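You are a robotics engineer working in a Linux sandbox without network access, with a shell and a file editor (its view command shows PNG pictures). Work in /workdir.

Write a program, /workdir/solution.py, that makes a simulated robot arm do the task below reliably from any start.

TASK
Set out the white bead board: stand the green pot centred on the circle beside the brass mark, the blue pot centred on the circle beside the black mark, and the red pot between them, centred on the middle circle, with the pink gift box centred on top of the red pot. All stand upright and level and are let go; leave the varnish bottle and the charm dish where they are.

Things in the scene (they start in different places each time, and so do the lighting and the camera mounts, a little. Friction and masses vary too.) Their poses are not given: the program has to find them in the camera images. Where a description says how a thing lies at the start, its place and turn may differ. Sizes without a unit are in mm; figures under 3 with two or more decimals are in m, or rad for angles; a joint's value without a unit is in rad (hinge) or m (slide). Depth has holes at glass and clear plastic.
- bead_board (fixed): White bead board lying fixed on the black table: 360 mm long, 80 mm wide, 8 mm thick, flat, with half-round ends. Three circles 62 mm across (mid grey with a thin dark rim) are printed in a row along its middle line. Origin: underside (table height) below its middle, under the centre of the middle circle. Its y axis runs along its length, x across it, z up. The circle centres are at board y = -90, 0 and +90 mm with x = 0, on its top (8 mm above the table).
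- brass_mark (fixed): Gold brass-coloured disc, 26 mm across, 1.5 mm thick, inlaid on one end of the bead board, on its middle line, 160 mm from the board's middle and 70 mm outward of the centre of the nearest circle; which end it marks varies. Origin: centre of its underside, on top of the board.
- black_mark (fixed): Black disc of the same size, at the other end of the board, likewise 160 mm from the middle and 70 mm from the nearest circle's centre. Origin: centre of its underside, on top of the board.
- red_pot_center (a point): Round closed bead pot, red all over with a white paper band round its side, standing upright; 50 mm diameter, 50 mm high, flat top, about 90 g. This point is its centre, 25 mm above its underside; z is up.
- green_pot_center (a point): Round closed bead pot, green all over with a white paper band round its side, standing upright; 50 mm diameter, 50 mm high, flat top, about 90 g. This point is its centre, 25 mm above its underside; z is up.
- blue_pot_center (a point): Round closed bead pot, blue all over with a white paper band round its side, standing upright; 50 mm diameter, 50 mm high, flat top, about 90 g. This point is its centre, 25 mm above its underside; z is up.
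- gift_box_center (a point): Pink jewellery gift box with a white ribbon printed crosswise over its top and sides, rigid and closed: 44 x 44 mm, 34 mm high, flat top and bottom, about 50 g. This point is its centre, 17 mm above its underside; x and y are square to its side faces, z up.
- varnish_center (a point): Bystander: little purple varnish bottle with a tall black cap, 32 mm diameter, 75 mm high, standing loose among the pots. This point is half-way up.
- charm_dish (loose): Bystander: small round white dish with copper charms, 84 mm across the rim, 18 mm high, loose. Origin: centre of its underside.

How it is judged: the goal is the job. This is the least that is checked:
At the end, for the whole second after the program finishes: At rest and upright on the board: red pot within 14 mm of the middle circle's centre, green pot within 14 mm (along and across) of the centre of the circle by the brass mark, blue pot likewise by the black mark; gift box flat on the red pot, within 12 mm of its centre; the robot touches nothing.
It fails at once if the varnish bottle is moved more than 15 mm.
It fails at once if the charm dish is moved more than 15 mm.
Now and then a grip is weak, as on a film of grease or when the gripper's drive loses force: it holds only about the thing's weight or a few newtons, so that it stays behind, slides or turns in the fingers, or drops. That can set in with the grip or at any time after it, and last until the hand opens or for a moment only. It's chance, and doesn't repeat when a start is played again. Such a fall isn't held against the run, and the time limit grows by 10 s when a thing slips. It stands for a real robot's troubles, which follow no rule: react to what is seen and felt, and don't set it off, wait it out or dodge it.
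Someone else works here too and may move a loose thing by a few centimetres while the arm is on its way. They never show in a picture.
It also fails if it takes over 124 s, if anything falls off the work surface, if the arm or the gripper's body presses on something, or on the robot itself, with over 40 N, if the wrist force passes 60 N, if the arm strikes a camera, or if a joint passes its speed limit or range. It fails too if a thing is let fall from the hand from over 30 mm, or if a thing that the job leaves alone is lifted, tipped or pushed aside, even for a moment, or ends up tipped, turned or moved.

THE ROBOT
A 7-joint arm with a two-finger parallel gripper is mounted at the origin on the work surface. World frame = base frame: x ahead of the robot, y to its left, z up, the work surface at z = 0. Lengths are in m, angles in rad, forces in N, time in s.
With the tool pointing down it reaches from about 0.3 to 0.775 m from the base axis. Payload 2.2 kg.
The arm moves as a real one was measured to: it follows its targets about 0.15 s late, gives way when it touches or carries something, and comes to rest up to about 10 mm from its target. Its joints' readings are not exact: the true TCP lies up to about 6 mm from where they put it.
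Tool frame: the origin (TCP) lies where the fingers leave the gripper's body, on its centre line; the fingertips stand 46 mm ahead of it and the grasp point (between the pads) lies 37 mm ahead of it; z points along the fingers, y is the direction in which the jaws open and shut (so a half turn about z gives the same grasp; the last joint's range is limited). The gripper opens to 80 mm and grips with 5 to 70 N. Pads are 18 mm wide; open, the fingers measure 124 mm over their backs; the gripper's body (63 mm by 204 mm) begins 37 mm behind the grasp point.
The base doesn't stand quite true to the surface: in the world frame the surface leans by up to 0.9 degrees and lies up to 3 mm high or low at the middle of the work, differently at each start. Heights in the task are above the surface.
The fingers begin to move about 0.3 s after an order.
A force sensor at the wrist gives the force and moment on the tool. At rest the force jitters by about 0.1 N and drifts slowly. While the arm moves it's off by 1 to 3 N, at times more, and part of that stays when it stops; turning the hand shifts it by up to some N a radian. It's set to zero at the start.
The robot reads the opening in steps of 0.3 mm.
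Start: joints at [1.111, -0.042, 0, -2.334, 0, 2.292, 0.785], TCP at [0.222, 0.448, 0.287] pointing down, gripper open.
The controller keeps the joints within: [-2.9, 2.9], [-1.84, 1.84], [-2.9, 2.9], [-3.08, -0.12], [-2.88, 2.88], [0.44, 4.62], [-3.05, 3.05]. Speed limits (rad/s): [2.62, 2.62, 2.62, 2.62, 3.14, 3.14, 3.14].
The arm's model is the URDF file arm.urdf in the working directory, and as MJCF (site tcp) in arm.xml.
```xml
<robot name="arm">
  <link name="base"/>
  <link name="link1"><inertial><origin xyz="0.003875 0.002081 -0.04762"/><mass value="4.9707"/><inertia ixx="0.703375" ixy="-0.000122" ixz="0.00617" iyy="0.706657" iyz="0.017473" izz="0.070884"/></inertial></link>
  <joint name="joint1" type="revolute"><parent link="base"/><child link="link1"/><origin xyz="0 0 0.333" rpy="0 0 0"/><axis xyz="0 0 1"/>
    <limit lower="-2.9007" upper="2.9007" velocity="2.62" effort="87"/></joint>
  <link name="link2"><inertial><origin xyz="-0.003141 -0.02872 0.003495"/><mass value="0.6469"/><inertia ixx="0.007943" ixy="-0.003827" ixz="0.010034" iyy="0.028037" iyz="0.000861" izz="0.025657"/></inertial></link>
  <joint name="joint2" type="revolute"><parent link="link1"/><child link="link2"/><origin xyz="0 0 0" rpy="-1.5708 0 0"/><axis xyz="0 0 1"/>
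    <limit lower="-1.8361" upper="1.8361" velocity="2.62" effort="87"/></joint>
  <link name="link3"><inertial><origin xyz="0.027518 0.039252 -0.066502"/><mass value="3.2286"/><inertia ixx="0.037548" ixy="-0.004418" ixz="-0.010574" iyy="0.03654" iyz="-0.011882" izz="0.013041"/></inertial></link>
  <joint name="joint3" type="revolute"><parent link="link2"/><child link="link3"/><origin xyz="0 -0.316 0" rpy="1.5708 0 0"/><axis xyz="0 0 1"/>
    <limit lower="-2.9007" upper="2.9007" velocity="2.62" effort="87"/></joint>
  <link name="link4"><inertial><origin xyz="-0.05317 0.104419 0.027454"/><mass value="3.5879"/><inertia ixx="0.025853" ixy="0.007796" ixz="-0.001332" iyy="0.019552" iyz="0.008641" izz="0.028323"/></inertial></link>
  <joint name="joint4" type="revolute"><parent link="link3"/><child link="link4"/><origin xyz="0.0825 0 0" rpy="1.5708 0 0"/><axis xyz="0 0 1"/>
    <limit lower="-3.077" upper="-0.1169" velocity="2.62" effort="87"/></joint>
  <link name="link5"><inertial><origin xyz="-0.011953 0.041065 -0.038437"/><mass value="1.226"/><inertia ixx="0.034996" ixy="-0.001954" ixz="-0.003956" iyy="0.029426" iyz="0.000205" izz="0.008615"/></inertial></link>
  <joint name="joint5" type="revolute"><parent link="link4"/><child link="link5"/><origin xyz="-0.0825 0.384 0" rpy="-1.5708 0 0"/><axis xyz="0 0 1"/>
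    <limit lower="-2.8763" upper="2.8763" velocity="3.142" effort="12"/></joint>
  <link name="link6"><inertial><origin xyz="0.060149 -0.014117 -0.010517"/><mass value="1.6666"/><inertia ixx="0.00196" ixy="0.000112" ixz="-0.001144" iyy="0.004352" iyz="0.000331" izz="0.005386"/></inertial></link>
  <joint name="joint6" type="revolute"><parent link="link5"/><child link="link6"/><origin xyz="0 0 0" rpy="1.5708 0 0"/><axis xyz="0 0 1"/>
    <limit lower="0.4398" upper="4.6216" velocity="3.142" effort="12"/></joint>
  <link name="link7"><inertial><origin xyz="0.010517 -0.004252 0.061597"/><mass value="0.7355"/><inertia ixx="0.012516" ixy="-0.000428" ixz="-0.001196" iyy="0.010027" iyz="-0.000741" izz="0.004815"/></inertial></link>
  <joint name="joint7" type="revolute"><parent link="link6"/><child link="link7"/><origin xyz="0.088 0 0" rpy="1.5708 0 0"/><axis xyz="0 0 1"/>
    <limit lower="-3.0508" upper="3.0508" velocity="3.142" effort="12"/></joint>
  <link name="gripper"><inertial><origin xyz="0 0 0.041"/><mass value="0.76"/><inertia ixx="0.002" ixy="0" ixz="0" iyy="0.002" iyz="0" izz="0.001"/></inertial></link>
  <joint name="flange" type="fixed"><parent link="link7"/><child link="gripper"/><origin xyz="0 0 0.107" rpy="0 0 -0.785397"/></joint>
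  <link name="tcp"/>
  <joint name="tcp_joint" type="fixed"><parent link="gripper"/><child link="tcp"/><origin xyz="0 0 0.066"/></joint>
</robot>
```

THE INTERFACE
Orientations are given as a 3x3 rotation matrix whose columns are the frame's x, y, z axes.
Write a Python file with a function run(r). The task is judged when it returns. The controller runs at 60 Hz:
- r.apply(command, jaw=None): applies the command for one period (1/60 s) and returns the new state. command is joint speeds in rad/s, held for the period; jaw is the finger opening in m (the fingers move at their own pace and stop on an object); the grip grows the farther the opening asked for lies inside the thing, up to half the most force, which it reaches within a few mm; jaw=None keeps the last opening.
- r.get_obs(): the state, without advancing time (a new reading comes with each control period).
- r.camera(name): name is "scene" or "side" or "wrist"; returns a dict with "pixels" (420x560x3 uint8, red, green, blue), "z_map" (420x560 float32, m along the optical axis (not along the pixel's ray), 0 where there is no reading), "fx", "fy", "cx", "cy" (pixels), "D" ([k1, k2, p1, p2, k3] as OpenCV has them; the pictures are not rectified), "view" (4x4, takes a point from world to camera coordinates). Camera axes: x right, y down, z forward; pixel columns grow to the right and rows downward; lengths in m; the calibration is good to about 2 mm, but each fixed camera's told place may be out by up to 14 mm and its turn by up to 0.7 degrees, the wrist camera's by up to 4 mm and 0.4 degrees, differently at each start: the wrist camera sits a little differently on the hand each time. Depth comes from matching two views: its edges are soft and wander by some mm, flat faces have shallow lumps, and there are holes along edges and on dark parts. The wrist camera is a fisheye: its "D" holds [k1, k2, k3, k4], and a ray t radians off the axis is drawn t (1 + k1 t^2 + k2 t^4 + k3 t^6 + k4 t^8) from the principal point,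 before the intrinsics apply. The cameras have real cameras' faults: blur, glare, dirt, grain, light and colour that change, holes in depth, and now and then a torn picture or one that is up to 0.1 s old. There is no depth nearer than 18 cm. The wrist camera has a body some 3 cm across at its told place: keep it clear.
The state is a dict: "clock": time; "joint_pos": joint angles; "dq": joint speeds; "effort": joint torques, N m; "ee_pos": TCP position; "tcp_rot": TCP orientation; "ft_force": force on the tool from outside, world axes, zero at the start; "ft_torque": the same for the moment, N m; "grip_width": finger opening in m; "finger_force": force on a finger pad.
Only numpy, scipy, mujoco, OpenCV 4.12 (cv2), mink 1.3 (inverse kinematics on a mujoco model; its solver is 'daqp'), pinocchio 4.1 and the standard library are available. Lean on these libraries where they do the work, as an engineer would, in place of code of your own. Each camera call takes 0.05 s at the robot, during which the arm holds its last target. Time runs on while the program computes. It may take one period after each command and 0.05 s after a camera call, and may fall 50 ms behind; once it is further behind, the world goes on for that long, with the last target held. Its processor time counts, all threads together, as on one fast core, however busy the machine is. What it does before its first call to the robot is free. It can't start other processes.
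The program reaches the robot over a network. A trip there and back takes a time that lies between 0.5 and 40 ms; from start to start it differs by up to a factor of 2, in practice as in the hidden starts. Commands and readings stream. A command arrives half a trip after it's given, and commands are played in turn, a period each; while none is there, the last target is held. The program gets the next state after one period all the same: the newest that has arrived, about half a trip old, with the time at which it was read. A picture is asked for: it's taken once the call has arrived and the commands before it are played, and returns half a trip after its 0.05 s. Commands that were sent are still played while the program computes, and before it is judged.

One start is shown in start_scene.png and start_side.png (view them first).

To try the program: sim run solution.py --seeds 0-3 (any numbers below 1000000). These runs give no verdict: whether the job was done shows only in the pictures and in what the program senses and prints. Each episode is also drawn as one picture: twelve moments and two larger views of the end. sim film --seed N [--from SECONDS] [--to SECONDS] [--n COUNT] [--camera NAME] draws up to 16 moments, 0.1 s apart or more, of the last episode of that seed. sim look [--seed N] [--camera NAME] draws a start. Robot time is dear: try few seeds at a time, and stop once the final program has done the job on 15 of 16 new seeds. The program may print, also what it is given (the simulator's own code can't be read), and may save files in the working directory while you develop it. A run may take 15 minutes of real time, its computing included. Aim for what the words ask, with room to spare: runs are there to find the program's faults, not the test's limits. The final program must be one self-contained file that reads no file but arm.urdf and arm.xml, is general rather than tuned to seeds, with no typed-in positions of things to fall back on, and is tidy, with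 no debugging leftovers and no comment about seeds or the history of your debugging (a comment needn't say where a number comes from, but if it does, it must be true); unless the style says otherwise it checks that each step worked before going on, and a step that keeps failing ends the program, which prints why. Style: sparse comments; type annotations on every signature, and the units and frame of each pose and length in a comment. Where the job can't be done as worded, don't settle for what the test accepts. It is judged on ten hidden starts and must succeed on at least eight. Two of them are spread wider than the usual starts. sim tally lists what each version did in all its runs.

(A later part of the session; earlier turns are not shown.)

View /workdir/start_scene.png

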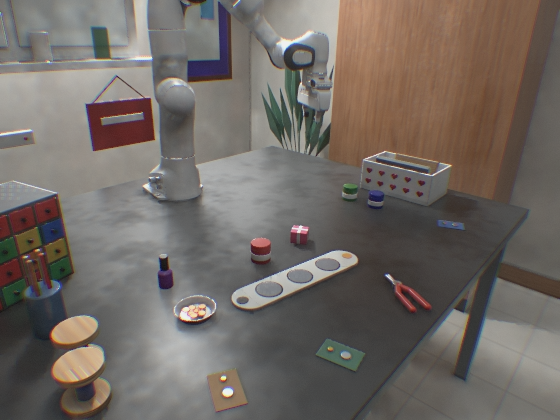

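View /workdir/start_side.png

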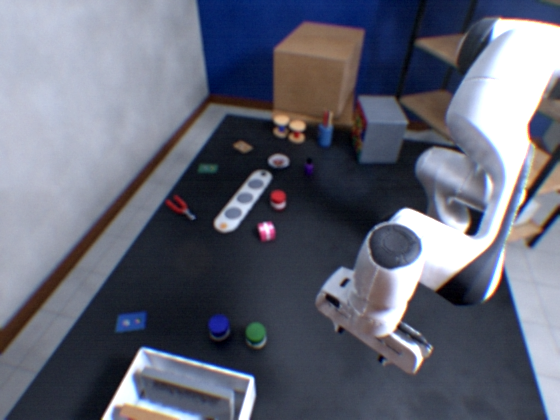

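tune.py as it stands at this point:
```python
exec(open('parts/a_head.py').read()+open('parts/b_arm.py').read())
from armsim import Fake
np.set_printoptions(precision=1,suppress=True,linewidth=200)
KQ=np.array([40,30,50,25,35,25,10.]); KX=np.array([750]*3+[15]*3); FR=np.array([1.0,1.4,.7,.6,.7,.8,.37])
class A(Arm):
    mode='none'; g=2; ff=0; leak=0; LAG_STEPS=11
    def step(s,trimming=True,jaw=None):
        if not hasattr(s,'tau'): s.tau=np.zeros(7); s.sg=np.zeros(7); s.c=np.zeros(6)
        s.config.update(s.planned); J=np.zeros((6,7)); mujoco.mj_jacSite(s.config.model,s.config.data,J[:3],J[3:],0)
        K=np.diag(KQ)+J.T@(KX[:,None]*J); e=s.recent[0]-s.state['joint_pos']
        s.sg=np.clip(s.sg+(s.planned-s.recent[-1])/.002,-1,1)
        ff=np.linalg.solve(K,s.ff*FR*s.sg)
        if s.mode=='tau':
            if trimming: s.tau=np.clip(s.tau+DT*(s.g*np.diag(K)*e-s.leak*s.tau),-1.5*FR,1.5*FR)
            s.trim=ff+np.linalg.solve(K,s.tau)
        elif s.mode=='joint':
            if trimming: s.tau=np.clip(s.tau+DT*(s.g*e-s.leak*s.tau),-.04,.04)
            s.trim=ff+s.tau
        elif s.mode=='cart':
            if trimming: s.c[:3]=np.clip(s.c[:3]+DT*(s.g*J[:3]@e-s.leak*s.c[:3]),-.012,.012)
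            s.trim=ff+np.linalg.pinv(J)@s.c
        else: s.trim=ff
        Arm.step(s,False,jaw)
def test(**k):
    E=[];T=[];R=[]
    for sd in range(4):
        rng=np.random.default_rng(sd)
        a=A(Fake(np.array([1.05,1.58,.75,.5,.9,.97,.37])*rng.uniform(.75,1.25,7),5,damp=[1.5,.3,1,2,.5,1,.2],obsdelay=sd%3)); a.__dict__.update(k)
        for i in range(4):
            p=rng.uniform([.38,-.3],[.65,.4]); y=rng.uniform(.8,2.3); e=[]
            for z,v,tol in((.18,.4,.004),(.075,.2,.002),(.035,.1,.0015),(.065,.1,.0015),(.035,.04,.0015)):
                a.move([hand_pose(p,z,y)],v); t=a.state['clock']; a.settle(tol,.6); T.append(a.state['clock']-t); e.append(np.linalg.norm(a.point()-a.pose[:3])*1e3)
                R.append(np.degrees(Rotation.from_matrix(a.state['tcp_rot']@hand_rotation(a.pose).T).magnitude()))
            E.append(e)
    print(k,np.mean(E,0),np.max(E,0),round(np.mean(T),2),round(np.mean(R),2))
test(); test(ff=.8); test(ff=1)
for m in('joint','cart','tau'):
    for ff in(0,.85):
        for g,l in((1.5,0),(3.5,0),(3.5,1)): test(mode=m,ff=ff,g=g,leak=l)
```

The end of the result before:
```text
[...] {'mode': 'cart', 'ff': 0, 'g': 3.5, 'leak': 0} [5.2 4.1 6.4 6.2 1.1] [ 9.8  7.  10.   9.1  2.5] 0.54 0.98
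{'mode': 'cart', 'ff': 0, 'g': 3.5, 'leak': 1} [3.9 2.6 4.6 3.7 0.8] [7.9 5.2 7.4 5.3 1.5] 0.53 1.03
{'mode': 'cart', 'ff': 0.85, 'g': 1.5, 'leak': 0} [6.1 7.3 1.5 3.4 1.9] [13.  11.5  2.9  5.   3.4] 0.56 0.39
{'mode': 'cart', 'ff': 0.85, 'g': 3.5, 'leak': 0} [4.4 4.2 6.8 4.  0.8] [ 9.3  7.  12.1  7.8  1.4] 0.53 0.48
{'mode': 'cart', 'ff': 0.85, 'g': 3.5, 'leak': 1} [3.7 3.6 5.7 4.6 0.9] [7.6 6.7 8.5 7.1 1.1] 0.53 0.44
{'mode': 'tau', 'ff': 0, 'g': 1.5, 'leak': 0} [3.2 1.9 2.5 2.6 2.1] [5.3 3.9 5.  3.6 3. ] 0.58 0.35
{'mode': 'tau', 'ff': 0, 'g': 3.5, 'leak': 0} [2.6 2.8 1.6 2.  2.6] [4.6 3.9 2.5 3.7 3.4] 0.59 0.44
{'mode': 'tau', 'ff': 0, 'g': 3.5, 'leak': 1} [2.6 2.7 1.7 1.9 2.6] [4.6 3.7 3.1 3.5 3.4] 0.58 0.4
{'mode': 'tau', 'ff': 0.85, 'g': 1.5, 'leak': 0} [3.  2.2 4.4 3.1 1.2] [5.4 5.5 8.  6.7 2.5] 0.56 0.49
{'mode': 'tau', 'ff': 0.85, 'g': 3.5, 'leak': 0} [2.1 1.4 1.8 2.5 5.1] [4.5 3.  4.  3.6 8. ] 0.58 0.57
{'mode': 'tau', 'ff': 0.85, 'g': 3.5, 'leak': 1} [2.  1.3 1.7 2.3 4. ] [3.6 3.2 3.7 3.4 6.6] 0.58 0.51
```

```bash
cd /workdir; python3 - <<'E'
s=open('tune.py').read()
s=s[:s.index('test(); test')]
s=s.replace("def test(","""class B(A):
    def step(s,trimming=False,jaw=None):
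        if hasattr(s,'c'): s.c*=np.exp(-np.abs(s.planned-s.recent[-1]).max()/s.fade)
        A.step(s,trimming,jaw)
    def settle(s,tol,pat):
        for i in range(12): s.step()
        for i in range(int(pat*60)):
            if np.linalg.norm(s.point()-s.pose[:3])<tol: break
            s.step(True)
        for i in range(8): s.step()
def test(""").replace("a=A(","a=B(")
exec(s)
for ff in(.5,.7):
  for g in(0,3,5):
    for fade in (.05,1): test(mode='cart',ff=ff,g=g,fade=fade)
E
```

```text
{'mode': 'cart', 'ff': 0.5, 'g': 0, 'fade': 0.05} [2.  1.5 1.1 0.9 2.3] [6.1 2.1 2.1 2.2 3.5] 0.57 0.73
{'mode': 'cart', 'ff': 0.5, 'g': 0, 'fade': 1} [2.  1.5 1.1 0.9 2.3] [6.1 2.1 2.1 2.2 3.5] 0.57 0.73
{'mode': 'cart', 'ff': 0.5, 'g': 3, 'fade': 0.05} [1.6 1.5 1.  0.8 0.9] [3.  2.  1.8 1.5 1. ] 0.54 0.72
{'mode': 'cart', 'ff': 0.5, 'g': 3, 'fade': 1} [2.  2.  1.3 1.  1. ] [2.8 2.8 2.  1.5 1.4] 0.71 0.73
{'mode': 'cart', 'ff': 0.5, 'g': 5, 'fade': 0.05} [1.5 1.4 0.8 0.5 1. ] [3.  2.  1.  0.7 1.8] 0.5 0.72
{'mode': 'cart', 'ff': 0.5, 'g': 5, 'fade': 1} [1.8 1.5 2.9 2.8 3.8] [3.8 2.4 6.8 7.  8.2] 0.72 0.69
{'mode': 'cart', 'ff': 0.7, 'g': 0, 'fade': 0.05} [2.4 2.4 1.1 1.  1.3] [7.  3.1 1.5 1.4 2.6] 0.48 0.55
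{'mode': 'cart', 'ff': 0.7, 'g': 0, 'fade': 1} [2.4 2.4 1.1 1.  1.3] [7.  3.1 1.5 1.4 2.6] 0.48 0.55
{'mode': 'cart', 'ff': 0.7, 'g': 3, 'fade': 0.05} [1.8 2.  0.8 1.  0.8] [3.9 2.4 1.3 1.4 1. ] 0.46 0.53
{'mode': 'cart', 'ff': 0.7, 'g': 3, 'fade': 1} [1.7 2.5 1.2 0.5 0.7] [3.4 4.9 1.5 1.  0.9] 0.62 0.54
{'mode': 'cart', 'ff': 0.7, 'g': 5, 'fade': 0.05} [1.7 1.2 0.7 1.1 0.8] [3.9 2.  1.2 1.4 1. ] 0.45 0.52
{'mode': 'cart', 'ff': 0.7, 'g': 5, 'fade': 1} [2.4 1.5 3.6 2.3 2.5] [4.2 2.9 6.3 5.7 6. ] 0.72 0.53
```

```bash
cd /workdir; cat > solution.py <<'E'
"""Sets out the bead board, guided by the wrist camera.

Units are m, rad, s and N. Positions and turns are in the world (base) frame unless a
comment says otherwise; a "height" is measured up from the table's surface.
"""
from collections import deque
from typing import Any, Callable, NamedTuple, Sequence

import cv2
import mink
import mujoco
import numpy as np
from scipy import ndimage
from scipy.spatial.transform import Rotation

Array = np.ndarray

DT = 1 / 60  # s
TIME_LIMIT = 124.0  # s
GRASP_AHEAD = 0.037  # m, TCP to grasp point along tool z
JAW_OPEN, JAW_SHUT = 0.08, 0.02  # m, finger openings
# Open fingers, body, camera. Each, in m from the grasp point along the tool axes:
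# middle in x, half size in x, half size in y, rise of its underside.
HAND_PARTS = ((0.0, 0.012, 0.062, -0.009), (0.0, 0.032, 0.102, 0.037), (0.06, 0.03, 0.025, 0.06))

POTS = ("red pot", "green pot", "blue pot")
BOX = "gift box"
WIDTH = dict.fromkeys(POTS, 0.050) | {BOX: 0.044}  # m
TALL = dict.fromkeys(POTS, 0.050) | {BOX: 0.034}  # m
GRIP_DEPTH = dict.fromkeys(POTS, 0.017) | {BOX: 0.014}  # m, grasp point below the top
BOARD_LENGTH, BOARD_WIDTH, BOARD_TOP = 0.36, 0.08, 0.008  # m
CIRCLE_RADIUS, MARK_RADIUS = 0.031, 0.013  # m
# m along the board from its middle, towards the brass mark
CIRCLE_AT = {"red pot": 0.0, "green pot": 0.09, "blue pot": -0.09}
MARK_AT = 0.16

CELL = 0.0025  # m, side of a cell in the top-down maps
GRID = np.stack(np.meshgrid(0.15 + CELL * np.arange(300), -0.62 + CELL * np.arange(520),
                            indexing="ij"), axis=-1)  # m, world xy of each cell


class StepFailed(Exception):
    """A step did not work; it may be tried again."""


class Thing(NamedTuple):
    xy: Array  # m, world
    top: float  # m, height of its top
    yaw: float  # rad, world heading of one of its sides
    upright: bool


class Board(NamedTuple):
    xy: Array  # m, world, its middle
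    yaw: float  # rad, world heading towards the brass mark

    def at(self, along: float) -> Array:
        # World xy (m) of the point `along` m up the middle line.
        return self.xy + turn(self.yaw)[:, 0] * along

    def covers(self, xy: Array) -> bool:
        along, across = (xy - self.xy) @ turn(self.yaw)  # m, board axes
        beyond = max(abs(along) - (BOARD_LENGTH - BOARD_WIDTH) / 2, 0.0)
        return bool(np.hypot(beyond, across) < BOARD_WIDTH / 2)


class Fit(NamedTuple):
    score: float  # 0 for no edges along the outline, 1 for crisp edges all round
    xy: Array  # m, world
    z: float  # m, world
    yaw: float  # rad, world


def turn(yaw: float) -> Array:
    return np.array([[np.cos(yaw), -np.sin(yaw)], [np.sin(yaw), np.cos(yaw)]])


def distance(a: Array, b: Array) -> float:
    return float(np.linalg.norm(a - b))


def cells_near(xy: Array, radius: float) -> Array:
    # Mask of the map cells within radius (m) of xy (m, world).
    return (GRID[:, :1, 0] - xy[0]) ** 2 + (GRID[:1, :, 1] - xy[1]) ** 2 < radius ** 2


def hand_pose(xy: Sequence[float], z: float, yaw: float) -> Array:
    # Pose of the downward hand: grasp point (m, world) and heading of tool x (rad, world).
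    return np.array([xy[0], xy[1], z, yaw])


class Arm:
    """Follows paths of hand poses, making up for the error that joint friction leaves."""

    JOINT_SPEED = np.array([1.1, 1.1, 1.1, 1.3, 1.5, 1.5, 1.7])  # rad/s
    # Approximate model of the arm's give.
    JOINT_STIFFNESS = np.diag([40.0, 30, 50, 25, 35, 25, 10])  # N m/rad
    TOOL_STIFFNESS = np.diag([750.0, 750, 750, 15, 15, 15])  # N/m, N m/rad
    FRICTION = np.array([0.65, 0.9, 0.45, 0.4, 0.45, 0.5, 0.25])  # N m, the part made up for

    def __init__(self, robot: Any) -> None:
        model = mujoco.MjModel.from_xml_path("arm.xml")
        self.config = mink.Configuration(model)
        self.reach = mink.FrameTask("tcp", "site", position_cost=1.0, orientation_cost=0.3)
        self.elbow_up = mink.PostureTask(model, cost=np.array([0, 0, 0.02, 0, 0, 0, 0]))
        self.elbow_up.set_target(np.zeros(7))
        self.limits = [mink.ConfigurationLimit(model, min_distance_from_limits=0.08)]
        self.robot = robot
        self.state = robot.get_obs()
        self.planned = np.array(self.state["joint_pos"])  # rad
        self.sent = self.planned.copy()  # rad
        self.heading = np.zeros(7)  # -1 to 1, the way each joint last went
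        self.trim = np.zeros(3)  # m, world
        axes, point = self.state["tcp_rot"], self.point()
        self.pose = hand_pose(point, point[2], np.arctan2(axes[1, 0], axes[0, 0]))

    def point(self) -> Array:
        # Measured grasp point, m, world.
        return self.state["ee_pos"] + GRASP_AHEAD * self.state["tcp_rot"][:, 2]

    def solve(self, pose: Array, joints: Array) -> Array:
        axes = mink.SO3.from_matrix(Rotation.from_euler("ZX", [pose[3], np.pi]).as_matrix())
        tcp = pose[:3] + [0, 0, GRASP_AHEAD]  # m, world
        self.reach.set_target(mink.SE3.from_rotation_and_translation(axes, tcp))
        self.config.update(joints)
        for _ in range(40):
            step = mink.solve_ik(self.config, [self.reach, self.elbow_up], 1.0, "daqp",
                                 damping=1e-4, limits=self.limits)
            self.config.integrate_inplace(step, 0.3 / max(0.3, np.abs(step).max()))
            if np.abs(self.reach.compute_error(self.config)).max() < 2e-4:
                return self.config.q
        raise StepFailed(f"the hand pose {np.round(pose, 3)} is out of reach")

    def step(self, joints: Array, jaw: float | None = None) -> None:
        change = joints - self.planned
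        self.planned = joints
        self.heading = np.clip(self.heading + change / 0.002, -1, 1)
        self.trim *= np.exp(-np.abs(change).max() / 0.05)
        self.config.update(joints)
        jacobian = np.zeros((6, 7))
        mujoco.mj_jacSite(self.config.model, self.config.data, jacobian[:3], jacobian[3:], 0)
        stiffness = self.JOINT_STIFFNESS + jacobian.T @ self.TOOL_STIFFNESS @ jacobian
        target = (joints + np.linalg.solve(stiffness, self.FRICTION * self.heading)
                  + np.linalg.pinv(jacobian, rcond=0.02)[:, :3] @ self.trim)
        speed = np.clip((target - self.sent) / DT, -1.2 * self.JOINT_SPEED, 1.2 * self.JOINT_SPEED)
        self.sent = self.sent + speed * DT
        self.state = self.robot.apply(speed, jaw)

    def hold(self, duration: float, jaw: float | None = None) -> None:
        for _ in range(round(duration / DT)):
            self.step(self.planned, jaw)

    def move(self, poses: Sequence[Array], speed: float, stop: Callable[[], bool] | None = None) -> bool:
        """Moves through hand poses at speed (m/s); returns False if stop() cut the move short."""
        path = [self.pose]
        for pose in poses:
            span = np.abs(pose - path[-1])
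            count = int(max(span[:3].max() / 0.02, span[3] / 0.15)) + 1
            path.extend(np.linspace(path[-1], pose, count + 1)[1:])
        joints = [self.planned]
        for pose in path[1:]:
            joints.append(self.solve(pose, joints[-1]))
        knots = np.hstack([path, joints])
        spans = np.abs(np.diff(knots, axis=0))
        durations = np.maximum(np.linalg.norm(spans[:, :3], axis=1) / speed,
                               (spans[:, 4:] / self.JOINT_SPEED).max(axis=1))
        times = np.r_[0, np.cumsum(durations + 1e-6)]
        ramp = 0.10 + 0.45 * speed  # s, half the smoothing window
        ticks = np.arange(-ramp, times[-1] + ramp + DT, DT)
        track = np.column_stack([np.interp(ticks, times, column) for column in knots.T])
        window = np.hanning(2 * int(ramp / DT) + 1)
        for row in ndimage.convolve1d(track, window / window.sum(), axis=0, mode="nearest"):
            self.pose = row[:4]
            self.step(row[4:])
            if stop is not None and stop():
                return False
        return True

    def move_to_z(self, z: float, speed: float, stop: Callable[[], bool] | None = None) -> bool:
        # z: m, world, of the grasp point.
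        return self.move([hand_pose(self.pose, z, self.pose[3])], speed, stop)

    def settle(self, tolerance: float = np.inf) -> None:
        """Lets the hand come to rest, nudging it to within tolerance (m) of its pose."""
        self.hold(0.2)
        for _ in range(36):
            error = self.pose[:3] - self.point()
            if np.linalg.norm(error) < tolerance:
                break
            self.trim = np.clip(self.trim + 4.0 * DT * error, -0.01, 0.01)
            self.step(self.planned)
        self.hold(0.13)

    def pushed_up(self, force: float) -> Callable[[], bool]:
        # A test for the upward force on the tool having grown by `force` (N).
        resting = self.state["ft_force"][2]
        return lambda: self.state["ft_force"][2] - resting > force

    def set_jaw(self, opening: float) -> None:
        # opening: m between the fingers.
        self.hold(0.5, opening)
        for _ in range(12):
            before = self.state["grip_width"]
            self.hold(0.08)
            if abs(self.state["grip_width"] - before) < 0.001:
                return


def arc(radius: float, x: float = 0.0, start: float = 0.0, sweep: float = 2 * np.pi) -> Array:
    # An outline has rows of x, y (m, in the shape's own frame) and normal heading (rad).
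    angles = start + np.arange(0, sweep, 0.001 / radius)
    return np.column_stack([x + radius * np.cos(angles), radius * np.sin(angles), angles])


def rails(length: float, gap: float) -> Array:
    # Outline of two lines along x, `length` m long and `gap` m apart.
    return np.array([(x, y, np.pi / 2) for x in np.arange(-length / 2, length / 2, 0.001)
                     for y in (-gap / 2, gap / 2)])


def top_outline(name: str) -> Array:
    width = WIDTH[name] - 0.001  # m, inside the bevel
    if name != BOX:
        return arc(width / 2)
    sides = rails(width, width)
    return np.vstack([sides, sides[:, [1, 0, 2]] * [1, 1, 0]])


def board_outline() -> Array:
    straight = BOARD_LENGTH - BOARD_WIDTH  # m
    return np.vstack([rails(straight, BOARD_WIDTH)]
                     + [arc(BOARD_WIDTH / 2, end * straight / 2, -end * np.pi / 2, np.pi) for end in (-1, 1)]
                     + [arc(MARK_RADIUS, end * MARK_AT) for end in (-1, 1)]
                     + [arc(CIRCLE_RADIUS, x) for x in CIRCLE_AT.values()])


class Picture:
    """One picture from the wrist camera."""

    def __init__(self, shot: dict[str, Any]) -> None:
        self.rgb = cv2.medianBlur(np.ascontiguousarray(shot["pixels"]), 3)
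        self.depth = np.asarray(shot["z_map"], np.float32)  # m along the optical axis
        self.intrinsics = np.array([[shot["fx"], 0, shot["cx"]], [0, shot["fy"], shot["cy"]], [0, 0, 1]])
        self.distortion = np.asarray(shot["D"], float)
        placement = np.linalg.inv(shot["view"])
        self.axes, self.eye = placement[:3, :3], placement[:3, 3]  # camera pose, m, world

    def rays(self) -> Array:
        # Each pixel's ray in the camera frame, at unit depth.
        pixels = np.indices(self.depth.shape, float)[::-1].reshape(2, -1).T.copy()
        flat = cv2.fisheye.undistortPoints(pixels[:, None], self.intrinsics, self.distortion)
        return cv2.convertPointsToHomogeneous(flat).reshape(*self.depth.shape, 3)

    def top_down(self, rays: Array) -> tuple[Array, Array, Array]:
        """Maps of height (m, NaN where unseen) and colour, and the table's plane z = (x, y, 1) . plane."""
        filled = cv2.medianBlur(self.depth, 3)
        jump = cv2.morphologyEx(filled, cv2.MORPH_GRADIENT, np.ones((3, 3), np.uint8))
        valid = (filled > 0) & (jump < 0.012)
        points = (rays[valid] * filled[valid, None]) @ self.axes.T + self.eye  # m, world
        low = points[np.abs(points[:, 2]) < 0.03][::20]
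        if len(low) < 300:
            raise StepFailed("the wrist camera gives no depth of the table")
        basis = np.column_stack([low[:, :2], np.ones(len(low))])
        plane = np.zeros(3)
        for band in (0.03, 0.006, 0.004, 0.003, 0.002, 0.002):  # m
            rise = low[:, 2] - basis @ plane
            bare = np.abs(rise - np.percentile(rise, 40)) < band
            plane = np.linalg.lstsq(basis[bare], low[bare, 2], rcond=None)[0]
        rise = points[:, 2] - points[:, :2] @ plane[:2] - plane[2]
        cells = np.rint((points[:, :2] - GRID[0, 0]) / CELL).astype(int)
        kept = np.flatnonzero(((cells >= 0) & (cells < GRID.shape[:2])).all(axis=1) & (rise > -0.01))
        kept = kept[np.argsort(rise[kept])]
        heights = np.full(GRID.shape[:2], np.nan, np.float32)
        colours = np.zeros((*GRID.shape[:2], 3), np.float32)
        heights[tuple(cells[kept].T)] = rise[kept]
        colours[tuple(cells[kept].T)] = self.rgb[valid][kept]
        return heights, colours, plane

    def fit(self, outline: Array, xy: Array, z: float, yaw: float, search: float,
            twists: Sequence[float] = (0.0,)) -> Fit:
        """Matches a level outline at z to the picture's edges, within `search` of xy (m, world)."""
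        pixel = 0.0007  # m
        margin = round(search / pixel)
        shapes = [np.rint(outline[:, :2] @ turn(twist).T / pixel).astype(int) for twist in twists]
        half = np.abs(np.vstack(shapes)).max(axis=0) + 3
        size = 2 * (half + margin) + 1
        ground = xy + (np.indices(size).reshape(2, -1).T - half - margin) * pixel @ turn(yaw).T
        seen = (np.column_stack([ground, np.full(len(ground), z)]) - self.eye) @ self.axes
        where = cv2.fisheye.distortPoints((seen[:, :2] / np.maximum(seen[:, 2:], 1e-3))[:, None],
                                          self.intrinsics, self.distortion)
        flat = cv2.remap(np.sqrt(self.rgb.astype(np.float32)), np.float32(where.reshape(*size, 2)), None,
                         cv2.INTER_LINEAR, borderValue=(np.nan,) * 3)
        dx, dy = np.nan_to_num(np.gradient(cv2.GaussianBlur(flat, (5, 5), 1.0), axis=(0, 1)))
        xx, yy, cross = (dx * dx).sum(axis=2), (dy * dy).sum(axis=2), (dx * dy).sum(axis=2)
        # Doubled edge angles make light-to-dark and dark-to-light count alike.
        edges = np.float32(np.dstack([xx - yy, 2 * cross]) / (xx + yy + 0.08)[..., None])
        fits = []
        for twist, shape in zip(twists, shapes):
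            template = np.zeros((*(2 * half + 1), 2), np.float32)
            doubled = 2 * (outline[:, 2] + twist)
            template[tuple((shape + half).T)] = np.column_stack([np.cos(doubled), np.sin(doubled)])
            scores = cv2.matchTemplate(edges, template, cv2.TM_CCORR) / len(outline)
            shift = (np.array(np.unravel_index(scores.argmax(), scores.shape)) - margin) * pixel
            fits.append(Fit(float(scores.max()), xy + turn(yaw) @ shift, z, yaw + twist))
        return max(fits, key=lambda fit: fit.score)


def solid(mask: Array) -> Array:
    closed = cv2.morphologyEx(mask.astype(np.uint8), cv2.MORPH_CLOSE, np.ones((3, 3), np.uint8))
    contours = cv2.findContours(closed, cv2.RETR_EXTERNAL, cv2.CHAIN_APPROX_SIMPLE)[0]
    small = [contour for contour in contours if cv2.contourArea(contour) * CELL ** 2 < 0.007]
    return cv2.drawContours(closed, small, -1, 1, cv2.FILLED)


def name_for(colours: Array, tall: float) -> str | None:
    # Tells a thing by its mean colour and, between red and pink, by how tall it is (m).
    hue, saturation, _ = cv2.cvtColor(colours.mean(axis=0)[None, None], cv2.COLOR_RGB2HSV)[0, 0]
    if saturation < 0.08:
        return None
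    if 80 < hue < 175:
        return "green pot"
    if 195 < hue < 265:
        return "blue pot"
    if hue > 300 or hue < 22:
        return "red pot" if 0.0465 < tall < 0.07 else BOX
    return None


def find_things(heights: Array, colours: Array, board: Board) -> dict[str, Thing]:
    """Finds the pots and the gift box whose tops show whole in a top-down map."""
    inset = cv2.distanceTransform(solid(heights > 0.026), cv2.DIST_L2, 5) * CELL  # m
    found: dict[str, Thing] = {}
    while inset.max() > 0.012:
        seed = GRID[np.unravel_index(inset.argmax(), inset.shape)]  # m, world
        around = cells_near(seed, 0.037)
        inset[around] = 0
        middle = heights[cells_near(seed, 0.016) & (heights > 0.026)]
        if len(middle) < 20:
            continue
        top = float(np.percentile(middle, 60))
        face = around & (np.abs(heights - top) < 0.005)
        if top > 0.11 or face.sum() < 100:
            continue
        centre, sides, degrees = cv2.minAreaRect(np.float32(GRID[face] * 1000))
        xy, (short, long) = np.array(centre) / 1000, np.sort(sides) / 1000
        tall = top - BOARD_TOP * board.covers(xy)
        name = name_for(colours[face], tall)
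        if name is None or name in found or abs(long - WIDTH[name]) > 0.011:
            continue
        if name == BOX and tall > 0.07:
            tall -= TALL["red pot"]
        if abs(tall - TALL[name]) < 0.015:
            upright = short > WIDTH[name] - 0.011 and (name != BOX or tall < TALL[BOX] + 0.008)
            found[name] = Thing(xy, top, float(np.radians(degrees)), bool(upright))
    return found


def find_board(maps: list[tuple[Array, Array]], pictures: list[Picture], planes: list[Array]) -> Board:
    heights = np.array([height for height, _ in maps])
    raised = np.abs(heights - BOARD_TOP) < 0.004
    votes = (raised.sum(axis=0) - (heights < 0.004).sum(axis=0)) / np.maximum(np.isfinite(heights).sum(axis=0), 1)
    votes = np.float32(votes[::2, ::2])
    offsets = (np.indices((81, 81)).transpose(1, 2, 0) - 40) * 2 * CELL  # m from the board's middle
    guesses = []
    for yaw in np.radians(np.arange(0, 180, 3)):
        local = np.abs(offsets @ turn(yaw))
        spine = np.hypot(np.maximum(local[..., 0] - (BOARD_LENGTH - BOARD_WIDTH) / 2, 0), local[..., 1])
        shape = np.float32(spine < BOARD_WIDTH / 2)
        scores = cv2.filter2D(votes, -1, shape / shape.sum(), borderType=cv2.BORDER_CONSTANT)
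        guesses.append((scores.max(), GRID[::2, ::2][np.unravel_index(scores.argmax(), scores.shape)], yaw))
    score, xy, yaw = max(guesses, key=lambda guess: guess[0])
    if score < 0.5:
        raise StepFailed("the bead board is not in sight")
    best = int(raised[:, cells_near(xy, BOARD_LENGTH / 2)].sum(axis=1).argmax())
    fit = pictures[best].fit(board_outline(), xy, planes[best] @ [*xy, 1] + BOARD_TOP, yaw, 0.02,
                             np.radians(np.arange(-4, 4.1, 0.5)))
    board = Board(fit.xy, fit.yaw)
    warmth = []
    for along in (MARK_AT, -MARK_AT):
        spot = cells_near(board.at(along), MARK_RADIUS)
        rgb = np.vstack([colour[spot & mask] for (_, colour), mask in zip(maps, raised)] + [np.zeros(3)])
        warmth.append(np.percentile(rgb[:, 0] - rgb[:, 2], 70))
    if abs(warmth[0] - warmth[1]) < 8:
        raise StepFailed("the brass mark cannot be told from the black one")
    return board if warmth[0] > warmth[1] else Board(board.xy, board.yaw + np.pi)


class Table:
    """What is known of the table: its surface, the board, the four things and all else on it."""

    def __init__(self, board: Board) -> None:
        self.board = board
        self.things: dict[str, Thing] = {}
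        self.clutter = np.zeros(GRID.shape[:2], np.float32)  # m, heights
        self.planes: list[tuple[Array, Array]] = []  # camera place (m, world), plane seen from it

    def floor(self, xy: Array) -> float:
        # World z (m) of the surface at xy, as seen from the nearest viewpoint.
        plane = min(self.planes, key=lambda seen: distance(seen[0], np.r_[xy[:2], 0.15]))[1]
        return float(plane @ [xy[0], xy[1], 1])

    def take_in(self, heights: Array, colours: Array, plane: Array, eye: Array) -> dict[str, Thing]:
        self.planes.insert(0, (eye, plane))
        found = find_things(heights, colours, self.board)
        rest = heights.copy()
        for name, thing in found.items():
            known = self.things.get(name)
            cut_off = known is not None and not thing.upright and distance(known.xy, thing.xy) < 0.025
            if not cut_off:
                self.things[name] = thing
            self.clutter[cells_near(thing.xy, 0.045)] = 0
        for thing in self.things.values():
            rest[cells_near(thing.xy, 0.038)] = 0
        self.clutter = np.where(rest < 0.012, 0, np.fmax(self.clutter, rest))
        return found

    def obstacles(self, but: str) -> Array:
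        """Rows of world x, y and height (m) covering all that stands on the table but one thing."""
        standing = self.clutter > 0.0135
        labels, _ = ndimage.label(ndimage.binary_dilation(standing, iterations=2))
        standing &= np.bincount(labels[standing], minlength=labels.max() + 1)[labels] >= 12
        heights = self.clutter * standing
        # The bottle's black cap may give no depth, so nothing as tall as its body counts as lower than it.
        heights = np.where(heights > 0.033, np.maximum(heights, 0.077), heights)
        for name, thing in self.things.items():
            if name != but:
                heights[cells_near(thing.xy, 0.03 if name == BOX else 0.025)] = thing.top
        heights = ndimage.maximum_filter(heights, 3)[::3, ::3]
        return np.column_stack([GRID[::3, ::3][heights > 0], heights[heights > 0]])


def gaps(poses: Array, obstacles: Array, parts: Sequence[tuple[float, ...]]) -> Array:
    # Level distance (m) by part, hand pose and obstacle.
    dx, dy = (np.float32(obstacles[None, :, axis] - poses[:, None, axis]) for axis in (0, 1))
    cos, sin = np.float32(np.cos(poses[:, 3:])), np.float32(np.sin(poses[:, 3:]))
    ahead, aside = dx * cos + dy * sin, np.abs(dy * cos - dx * sin)
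    return np.sqrt([np.maximum(np.abs(ahead - middle) - half_x, 0) ** 2 + np.maximum(aside - half_y, 0) ** 2
                    for middle, half_x, half_y, _ in parts])


def roomiest_yaw(xy: Array, height: float, yaws: Array, liked: float, obstacles: Array) -> tuple[float, float]:
    """Of the headings (rad, world), the best for the open hand with its grasp point at xy
    (m, world) and height (m), and the room (m) it leaves."""
    wrist = yaws - np.arctan2(xy[1], xy[0])
    yaws = yaws[(wrist > -1.2) & (wrist < 3.2)]
    gap = gaps(np.array([hand_pose(xy, height, yaw) for yaw in yaws]), obstacles, HAND_PARTS)
    undersides = height + np.array(HAND_PARTS)[:, 3, None, None]
    room = np.where(obstacles[:, 2] + 0.008 > undersides, gap, np.inf).min(axis=(0, 2), initial=0.028)
    best = np.argmax(room - 0.004 * np.abs(yaws - liked))
    return float(yaws[best]), float(room[best])


def carry_route(name: str, corners: list[Array], obstacles: Array) -> tuple[float, Array]:
    """Cost and hand poses of a low carry along the corners; here a pose's z is a height (m)."""
    marks = np.r_[0, np.cumsum(np.linalg.norm(np.diff(corners, axis=0)[:, :2], axis=1) + 1e-6)]
    samples = np.linspace(0, marks[-1], int(marks[-1] / 0.015) + 2)
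    poses = np.column_stack([np.interp(samples, marks, column) for column in np.transpose(corners)])
    poses[:, 3] = np.linspace(corners[0][3], corners[-1][3], len(poses))
    near = ((obstacles[:, :2] > poses[:, :2].min(axis=0) - 0.13)
            & (obstacles[:, :2] < poses[:, :2].max(axis=0) + 0.13)).all(axis=1)
    hang = TALL[name] - GRIP_DEPTH[name]  # m, underside below the grasp point
    parts = (*HAND_PARTS, (0.0, WIDTH[name] / 2, WIDTH[name] / 2, -hang))
    gap = gaps(poses, obstacles[near], parts)
    needed = obstacles[near, 2] - np.array(parts)[:, 3, None, None] + 0.022
    lowest = hang + BOARD_TOP + 0.024
    heights = np.where(gap < 0.022, needed, 0).max(axis=(0, 2), initial=lowest)
    heights = ndimage.maximum_filter1d(heights, 3)
    poses[:, 2] = (heights[None] - 1.2 * np.abs(samples[None] - samples[:, None])).max(axis=1)
    crowding = 1 - gap[-1].min(axis=1, initial=0.06) / 0.06
    return float(marks[-1] * np.mean(1 + 6 * crowding + 20 * (poses[:, 2] - lowest))), poses


class Job:
    SURVEYS = (((0.48, 0.38), (0.48, 0.15), (0.48, -0.08), (0.48, -0.30)),
               ((0.42, -0.40), (0.56, -0.20), (0.58, 0.03), (0.55, 0.26), (0.42, 0.47)))  # m, world viewpoints
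    SURVEY_Z = 0.34  # m, world, of the grasp point
    HOVER = 0.15  # m, grasp point over a top at which the camera still gives depth
    TRIES = 5
    GOOD_FIT = 0.4
    CENTRED, NEAR_ENOUGH = 0.005, 0.009  # m off its goal: left alone, and left when time is short
    TIME_PER_THING = 22.0  # s

    def __init__(self, robot: Any) -> None:
        self.robot = robot
        self.arm = Arm(robot)
        self.rays = self.picture().rays()
        self.table: Table | None = None

    def picture(self) -> Picture:
        return Picture(self.robot.camera("wrist"))

    def scan(self) -> tuple[Picture, Array, Array, Array]:
        self.arm.settle()
        picture = self.picture()
        return picture, *picture.top_down(self.rays)

    def survey(self) -> None:
        """Looks over the table until the board and all four things are known."""
        scans, trouble = [], ""
        for viewpoints in self.SURVEYS:
            for xy in viewpoints:
                self.arm.move([hand_pose(xy, self.SURVEY_Z, np.pi / 2)], 0.45)
                scans.append(self.scan())
            pictures, heights, colours, planes = zip(*scans)
            try:
                self.table = self.table or Table(find_board(list(zip(heights, colours)), pictures, planes))
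            except StepFailed as failure:
                trouble = str(failure)
                continue
            for picture, *maps in scans:
                self.table.take_in(*maps, picture.eye)
            missing = [name for name in WIDTH if name not in self.table.things]
            if not missing:
                return
            trouble = f"the {' and the '.join(missing)} cannot be found"
        raise StepFailed(trouble)

    def look_at(self, name: str, yaw: float) -> Thing:
        """Hovers over a thing at heading yaw (rad, world) and measures it."""
        thing = None
        for glance in range(4):
            known = self.table.things[name]
            z = self.table.floor(known.xy) + max(known.top, TALL["red pot"]) + self.HOVER + 0.03 * glance
            self.arm.move([hand_pose(self.arm.pose, max(z - 0.03, self.arm.pose[2]), self.arm.pose[3]),
                           hand_pose(known.xy, z, yaw)], 0.4)
            picture, *maps = self.scan()
            thing = self.table.take_in(*maps, picture.eye).get(name)
            if thing is not None and thing.upright and distance(thing.xy, known.xy) < 0.05:
                if self.table.board.covers(thing.xy):
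                    self.refit_board(picture)
                fit = self.fit_top(picture, name, thing, 0.006)
                if fit.score > self.GOOD_FIT:
                    self.table.things[name] = thing._replace(xy=fit.xy, yaw=fit.yaw)
                return self.table.things[name]
        if thing is not None:
            raise StepFailed(f"the {name} does not stand upright")
        del self.table.things[name]
        raise StepFailed(f"the {name} is not where it was last seen")

    def fit_top(self, picture: Picture, name: str, thing: Thing, search: float) -> Fit:
        twists = np.radians(np.arange(-8, 8.1, 1.0)) if name == BOX else (0.0,)
        return picture.fit(top_outline(name), thing.xy, self.table.floor(thing.xy) + thing.top,
                           thing.yaw, search, twists)

    def refit_board(self, picture: Picture) -> None:
        board = self.table.board
        fit = picture.fit(board_outline(), board.xy, self.table.floor(picture.eye) + BOARD_TOP, board.yaw,
                          0.012, np.radians(np.arange(-1.5, 1.6, 0.5)))
        if fit.score > self.GOOD_FIT / 3:
            self.table.board = Board(fit.xy, fit.yaw)

    def goal(self, name: str) -> tuple[Array, float]:
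        # Where a thing belongs (m, world) and the height (m) of what it stands on there.
        if name == BOX:
            return self.table.things["red pot"].xy, BOARD_TOP + TALL["red pot"]
        return self.table.board.at(CIRCLE_AT[name]), BOARD_TOP

    def miss(self, name: str) -> float:
        # How far (m) a thing was last seen from its goal; infinite if it is not at the right height.
        thing, (xy, support) = self.table.things[name], self.goal(name)
        return distance(thing.xy, xy) if abs(thing.top - TALL[name] - support) < 0.006 else np.inf

    def along_board(self) -> float:
        # Heading (rad, world) at which the jaws open across the board.
        return self.table.board.yaw % np.pi

    def grasp_yaw(self, name: str) -> tuple[float, float]:
        thing = self.table.things[name]
        yaws = (thing.yaw + np.pi / 2 * np.arange(-3, 4) if name == BOX
                else self.along_board() + np.radians(np.arange(-120, 121, 6)))
        return roomiest_yaw(thing.xy, thing.top - GRIP_DEPTH[name], yaws, self.along_board(),
                            self.table.obstacles(name))

    def has_let_go(self, name: str) -> bool:
        return bool(self.arm.state["grip_width"] < WIDTH[name] - 0.006)

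    def approach(self, name: str) -> Array:
        """Brings the open hand to just over a thing; returns the hand pose that grasps it."""
        before = None
        for _ in range(3):
            thing = self.look_at(name, self.grasp_yaw(name)[0])
            yaw, room = self.grasp_yaw(name)
            if room < 0.001:
                raise StepFailed(f"there is no room for the hand at the {name}")
            top = self.table.floor(thing.xy) + thing.top  # m, world z
            self.arm.move([hand_pose(thing.xy, top + 0.11, yaw), hand_pose(thing.xy, top + 0.032, yaw)], 0.25)
            self.arm.settle()
            fit = self.fit_top(self.picture(), name, thing, 0.012)
            if fit.score > self.GOOD_FIT and distance(fit.xy, thing.xy) < 0.007:
                return hand_pose(fit.xy, top - GRIP_DEPTH[name], yaw + fit.yaw - thing.yaw)
            # Glare can hide the outline; two depth pictures that agree will do instead.
            if before is not None and distance(before.xy, thing.xy) < 0.004:
                return hand_pose(thing.xy, top - GRIP_DEPTH[name], yaw)
            before = thing
        raise StepFailed(f"the {name} keeps being moved")

    def pick(self, name: str) -> None:
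        grasp = self.approach(name)
        if not self.arm.move([grasp + [0, 0, 0.035, 0], grasp], 0.08, self.arm.pushed_up(6.0)):
            raise StepFailed(f"the fingers met something on the way down to the {name}")
        self.arm.settle(0.002)
        self.arm.set_jaw(JAW_SHUT)
        if abs(self.arm.state["grip_width"] - WIDTH[name]) > 0.005:
            self.arm.set_jaw(JAW_OPEN)
            raise StepFailed(f"the fingers did not close squarely on the {name}")

    def carry(self, name: str, ends: list[Array], speed: float) -> None:
        """Carries a thing, low and round obstacles, to the handiest of some hand poses."""
        obstacles, start = self.table.obstacles(name), self.arm.pose
        routes = []
        for end in ends:
            routes.append(carry_route(name, [start, end], obstacles))
            length = distance(start[:2], end[:2])
            if length < 0.12:
                continue
            sideways = np.array([start[1] - end[1], end[0] - start[0], 0, 0]) / length
            vias = [start + share * (end - start) + swerve * sideways
                    for share in (0.25, 0.75) for swerve in (-0.16, -0.08, 0.08, 0.16)]
            routes += [carry_route(name, [start, via, end], obstacles)
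                       for via in vias if 0.36 < np.hypot(via[0], via[1]) < 0.74]
        poses = min(routes, key=lambda route: route[0])[1]
        poses[:, 2] += np.linspace(self.table.floor(poses[0]), self.table.floor(poses[-1]), len(poses))
        self.move_holding(name, poses, speed)

    def move_holding(self, name: str, poses: Sequence[Array], speed: float) -> None:
        self.arm.move(poses, speed, lambda: self.has_let_go(name))
        self.note_under_hand(name)
        self.arm.settle()
        if self.has_let_go(name):
            raise StepFailed(f"the {name} slipped out of the fingers")

    def note_under_hand(self, name: str) -> None:
        point = self.arm.point()
        top = point[2] + GRIP_DEPTH[name] - self.table.floor(point)
        self.table.things[name] = Thing(point[:2], top, self.arm.pose[3], True)

    def held_offset(self, picture: Picture, name: str) -> tuple[Array, float]:
        """Where the held thing's top is from the grasp point (m, tool frame) and how far it has slid down (m)."""
        point = self.arm.point()
        top = point[2] + GRIP_DEPTH[name]  # m, world z
        fit = max((picture.fit(top_outline(name), point[:2], top - slid, self.arm.pose[3], 0.007)
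                   for slid in np.arange(-0.004, 0.021, 0.002)), key=lambda fit: fit.score)
        if fit.score < self.GOOD_FIT / 2:
            return np.zeros(3), 0.0
        return (np.r_[fit.xy, fit.z] - point) @ self.arm.state["tcp_rot"], top - fit.z

    def place(self, name: str) -> None:
        xy, support = self.goal(name)
        height = support + TALL[name] - GRIP_DEPTH[name]  # m, of the grasp point
        yaw, room = roomiest_yaw(xy, height, self.along_board() + np.radians(np.arange(-90, 91, 6)),
                                 self.along_board(), self.table.obstacles(name))
        if room < 0.001:
            raise StepFailed(f"there is no room for the hand where the {name} belongs")
        # From just beside the goal, one picture shows both it and the held thing.
        beside = sorted((xy + turn(yaw) @ [-0.02, side] for side in (-0.07, 0.07)), key=np.linalg.norm)
        self.carry(name, [hand_pose(spot, 0.0, yaw) for spot in beside
                          if spot is beside[0] or np.linalg.norm(spot) < 0.74], 0.25)
        picture = self.picture()
        offset, slid = self.held_offset(picture, name)
        if name == BOX:
            self.refit_red_pot(picture)
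        else:
            self.refit_board(picture)
        xy = self.goal(name)[0] - (self.arm.state["tcp_rot"] @ offset)[:2]
        z = self.table.floor(xy) + height
        over = z + max(slid, 0.0) + 0.018
        ride = max(self.arm.pose[2], over)
        self.move_holding(name, [hand_pose(self.arm.pose, ride, yaw), hand_pose(xy, ride, yaw),
                                 hand_pose(xy, over - 0.008, yaw)], 0.15)
        self.arm.settle(0.0012)
        self.set_down(name, z)

    def refit_red_pot(self, picture: Picture) -> None:
        pot = self.table.things["red pot"]
        fit = self.fit_top(picture, "red pot", pot, 0.045)
        if fit.score > self.GOOD_FIT:
            self.table.things["red pot"] = pot._replace(xy=fit.xy)
            if distance(fit.xy, pot.xy) > 0.01:
                raise StepFailed("the red pot has been moved")

    def set_down(self, name: str, z: float) -> None:
        """Lowers the held thing by feel and lets go; it should touch with the grasp point at z (m, world)."""
        self.arm.move_to_z(z - 0.012, 0.03, self.arm.pushed_up(2.5))
        self.arm.move_to_z(self.arm.point()[2] - 0.001, 0.05)
        self.arm.set_jaw(JAW_OPEN)
        self.note_under_hand(name)
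        self.arm.move_to_z(self.arm.pose[2] + 0.04, 0.15)

    def free_hand(self, name: str, origin: Array) -> None:
        """After a failed placing, puts back at the hand pose `origin` what is still held."""
        try:
            if not self.has_let_go(name):
                self.carry(name, [origin], 0.25)
                self.move_holding(name, [origin + [0, 0, 0.02, 0]], 0.15)
                self.set_down(name, origin[2])
        finally:
            self.arm.move_to_z(self.arm.pose[2] + 0.03, 0.15)
            self.arm.hold(DT, JAW_OPEN)

    def next_thing(self) -> str | None:
        short_of_time = self.arm.state["clock"] > TIME_LIMIT - 2 * self.TIME_PER_THING
        box, red = self.table.things[BOX], self.table.things["red pot"]
        stacked = distance(box.xy, red.xy) < 0.03
        allowed = self.NEAR_ENOUGH if short_of_time else self.CENTRED
        pots = [name for name in POTS if self.miss(name) > (self.NEAR_ENOUGH if stacked else allowed)]
        if not pots:
            return BOX if self.miss(BOX) > allowed else None
        return min(pots, key=lambda name: distance(self.table.things[name].xy, self.arm.pose[:2])
                   - 100 * min(self.grasp_yaw(name)[1], 0.012))

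    def set_out(self) -> None:
        tries = dict.fromkeys(WIDTH, 0)
        while True:
            if self.table is None or len(self.table.things) < len(WIDTH):
                self.survey()
            name = self.next_thing()
            if name is None:
                return
            tries[name] += 1
            if tries[name] > self.TRIES:
                raise StepFailed(f"the {name} is not in place after {self.TRIES} tries")
            try:
                self.transfer(name)
            except StepFailed as failure:
                print(f"{self.arm.state['clock']:.0f} s: {failure}")

    def transfer(self, name: str) -> None:
        self.pick(name)
        origin = self.arm.pose
        try:
            self.place(name)
        except StepFailed:
            self.free_hand(name, origin)
            raise
        self.look_at(name, self.arm.pose[3])
        print(f"{self.arm.state['clock']:.0f} s: {name} set down {1000 * self.miss(name):.1f} mm off centre")


def run(r: Any) -> None:
    cv2.setNumThreads(1)
    job = Job(r)
    try:
        job.set_out()
    except StepFailed as failure:
        print(f"Stopped: {failure}")
    else:
        print("Done, mm off centre: " + ", ".join(f"{name} {1000 * job.miss(name):.1f}" for name in WIDTH))
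E
cat > off1.py <<'E'
from solution import *
import pickle,glob,time
np.set_printoptions(precision=4,suppress=True,linewidth=150)
for fn,idx in((glob.glob('data/q_*')[0],range(4)),(glob.glob('data/p_*')[0],(3,5,7,9))):
    rec,_=pickle.load(open(fn,'rb'))
    P=[Picture(rec[i][1]) for i in idx]; t=time.time(); rays=P[0].rays(); print(time.time()-t); M=[p.top_down(rays) for p in P]; print(time.time()-t)
    b=find_board([m[:2] for m in M],P,[m[2] for m in M]); print(b,time.time()-t); T=Table(b)
    for p,m in zip(P,M): print(m[2],T.take_in(*m,p.eye))
    print(time.time()-t); o=T.obstacles('red pot'); print(len(o),o[:,2].max(),time.time()-t)
    if 'q_' in fn:
        for name,i in(('green pot',4),(BOX,11)):
            p=Picture(rec[i][1]); m=p.top_down(rays); th=T.take_in(*m,p.eye)[name]; print(th,T.floor(th.xy))
            for j in (i,i+1,i+2,i+3):
                print(Picture(rec[j][1]).fit(top_outline(name),th.xy,T.floor(th.xy)+th.top,th.yaw,.012,np.radians(np.arange(-8,9)) if name==BOX else (0,)))
            print('moved',Picture(rec[i+1][1]).fit(top_outline(name),th.xy+[0,.025],T.floor(th.xy)+th.top,th.yaw,.012))
            for dz in np.arange(-.012,.007,.002): print(round(dz,3),Picture(rec[i+3][1]).fit(top_outline(name),th.xy,T.floor(th.xy)+th.top+dz,1.3443,.007))
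E
python3 off1.py
```

```text
0.020195960998535156
0.16672086715698242
Board(xy=array([ 0.6416, -0.0388]), yaw=np.float64(1.457349925415265)) 0.383838415145874
[ 0.0199 -0.0027 -0.0024] {'blue pot': Thing(xy=array([0.4275, 0.4275]), top=0.05014197155833244, yaw=0.7853981633974483, upright=True)}
[ 0.0116 -0.0077 -0.0014] {'gift box': Thing(xy=array([0.5484, 0.0299]), top=0.034101855009794235, yaw=0.05875581677992665, upright=False)}
[ 0.    -0.011 -0.001] {'red pot': Thing(xy=array([ 0.4481, -0.1612]), top=0.05011150985956192, yaw=0.1243550004878402, upright=True), 'gift box': Thing(xy=array([0.5402, 0.0129]), top=0.034781720489263535, yaw=1.3521273654817985, upright=True)}
[-0.0099 -0.0102 -0.0011] {'green pot': Thing(xy=array([ 0.5387, -0.3325]), top=0.0497804693877697, yaw=1.5707963267948966, upright=True), 'red pot': Thing(xy=array([ 0.4419, -0.1631]), top=0.05045841261744499, yaw=0.7853981633974483, upright=True)}
0.3952324390411377
385 0.12089117616415024 0.39851856231689453
Thing(xy=array([ 0.5437, -0.3287]), top=0.05024288222193718, yaw=1.5707963267948966, upright=True) -0.004221419724626344
Fit(score=0.7161483764648438, xy=array([ 0.5416, -0.3273]), z=0.04602146249731084, yaw=1.5707963267948966)
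Fit(score=0.800006628036499, xy=array([ 0.5437, -0.3252]), z=0.04602146249731084, yaw=1.5707963267948966)
Fit(score=0.3701442778110504, xy=array([ 0.5444, -0.3238]), z=0.04602146249731084, yaw=1.5707963267948966)
Fit(score=0.3735111355781555, xy=array([ 0.5409, -0.3238]), z=0.04602146249731084, yaw=1.5707963267948966)
moved Fit(score=0.36317265033721924, xy=array([ 0.5423, -0.3156]), z=0.04602146249731084, yaw=1.5707963267948966)
-0.012 Fit(score=0.48134082555770874, xy=array([ 0.5399, -0.3207]), z=np.float64(0.034021462497310834), yaw=1.3443)
-0.01 Fit(score=0.3939892053604126, xy=array([ 0.5419, -0.3211]), z=np.float64(0.036021462497310835), yaw=1.3443)
-0.008 Fit(score=0.3476962447166443, xy=array([ 0.5426, -0.3213]), z=np.float64(0.03802146249731084), yaw=1.3443)
-0.006 Fit(score=0.38124316930770874, xy=array([ 0.5413, -0.3268]), z=np.float64(0.04002146249731084), yaw=1.3443)
-0.004 Fit(score=0.41736871004104614, xy=array([ 0.5415, -0.3261]), z=np.float64(0.04202146249731084), yaw=1.3443)
-0.002 Fit(score=0.42467162013053894, xy=array([ 0.5411, -0.3246]), z=np.float64(0.044021462497310836), yaw=1.3443)
0.0 Fit(score=0.3837967813014984, xy=array([ 0.5406, -0.3237]), z=np.float64(0.04602146249731084), yaw=1.3443)
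0.002 Fit(score=0.34014981985092163, xy=array([ 0.5418, -0.3218]), z=np.float64(0.04802146249731084), yaw=1.3443)
0.004 Fit(score=0.3218429982662201, xy=array([ 0.5419, -0.3211]), z=np.float64(0.050021462497310834), yaw=1.3443)
0.006 Fit(score=0.27235114574432373, xy=array([ 0.5412, -0.321 ]), z=np.float64(0.052021462497310836), yaw=1.3443)
Thing(xy=array([0.544 , 0.0199]), top=0.03492405265569687, yaw=1.3258177307567967, upright=True) -0.00011778679170874233
Fit(score=0.8316231369972229, xy=array([0.5434, 0.0201]), z=0.03480626586398813, yaw=np.float64(1.3258177307567967))
Fit(score=0.7797357439994812, xy=array([0.5442, 0.0235]), z=0.03480626586398813, yaw=np.float64(1.3258177307567967))
Fit(score=0.26263463497161865, xy=array([0.5447, 0.0255]), z=0.03480626586398813, yaw=np.float64(1.3607243157966833))
Fit(score=0.3378600776195526, xy=array([0.5461, 0.0252]), z=0.03480626586398813, yaw=np.float64(1.3607243157966833))
moved Fit(score=0.5260933041572571, xy=array([0.5468, 0.0327]), z=0.03480626586398813, yaw=1.3258177307567967)
-0.012 Fit(score=0.21298466622829437, xy=array([0.5421, 0.0175]), z=np.float64(0.022806265863988127), yaw=1.3443)
-0.01 Fit(score=0.20401015877723694, xy=array([0.5424, 0.0189]), z=np.float64(0.024806265863988125), yaw=1.3443)
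-0.008 Fit(score=0.20712871849536896, xy=array([0.5434, 0.0201]), z=np.float64(0.026806265863988127), yaw=1.3443)
-0.006 Fit(score=0.22832562029361725, xy=array([0.545 , 0.0211]), z=np.float64(0.02880626586398813), yaw=1.3443)
-0.004 Fit(score=0.3010648787021637, xy=array([0.5452, 0.0218]), z=np.float64(0.030806265863988127), yaw=1.3443)
-0.002 Fit(score=0.34907716512680054, xy=array([0.5455, 0.0232]), z=np.float64(0.032806265863988125), yaw=1.3443)
0.0 Fit(score=0.3468369245529175, xy=array([0.5458, 0.0245]), z=np.float64(0.03480626586398813), yaw=1.3443)
0.002 Fit(score=0.29913273453712463, xy=array([0.5475, 0.0256]), z=np.float64(0.03680626586398813), yaw=1.3443)
0.004 Fit(score=0.27813661098480225, xy=array([0.5477, 0.0263]), z=np.float64(0.038806265863988124), yaw=1.3443)
0.006 Fit(score=0.14418070018291473, xy=array([0.5411, 0.0163]), z=np.float64(0.040806265863988125), yaw=1.3443)
0.008520841598510742
0.12764525413513184
Board(xy=array([0.5582, 0.1239]), yaw=np.float64(1.858775653373961)) 0.3373701572418213
[ 0.0016 -0.0153  0.005 ] {'blue pot': Thing(xy=array([0.3575, 0.4037]), top=0.050487395375967026, yaw=1.5707963267948966, upright=True), 'green pot': Thing(xy=array([0.4238, 0.1113]), top=0.050507668405771255, yaw=1.5707963267948966, upright=True), 'gift box': Thing(xy=array([0.4852, 0.3615]), top=0.03500707820057869, yaw=0.6947382343577256, upright=True)}
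[-0.0092 -0.0207  0.0057] {'green pot': Thing(xy=array([0.4156, 0.1056]), top=0.05060083419084549, yaw=0.7853981633974483, upright=True), 'red pot': Thing(xy=array([ 0.455, -0.28 ]), top=0.05049761012196541, yaw=1.5707963267948966, upright=True)}
[-0.0195 -0.0206  0.0062] {'red pot': Thing(xy=array([ 0.4487, -0.2888]), top=0.050689034163951874, yaw=1.5707963267948966, upright=True), 'green pot': Thing(xy=array([0.4095, 0.1039]), top=0.050738219171762466, yaw=0.17985350493849095, upright=True)}
[-0.0072 -0.016   0.0054] {'green pot': Thing(xy=array([0.4188, 0.1087]), top=0.050320614129304886, yaw=1.5707963267948966, upright=True)}
0.35096096992492676
265 0.12888285517692566 0.35410308837890625
```

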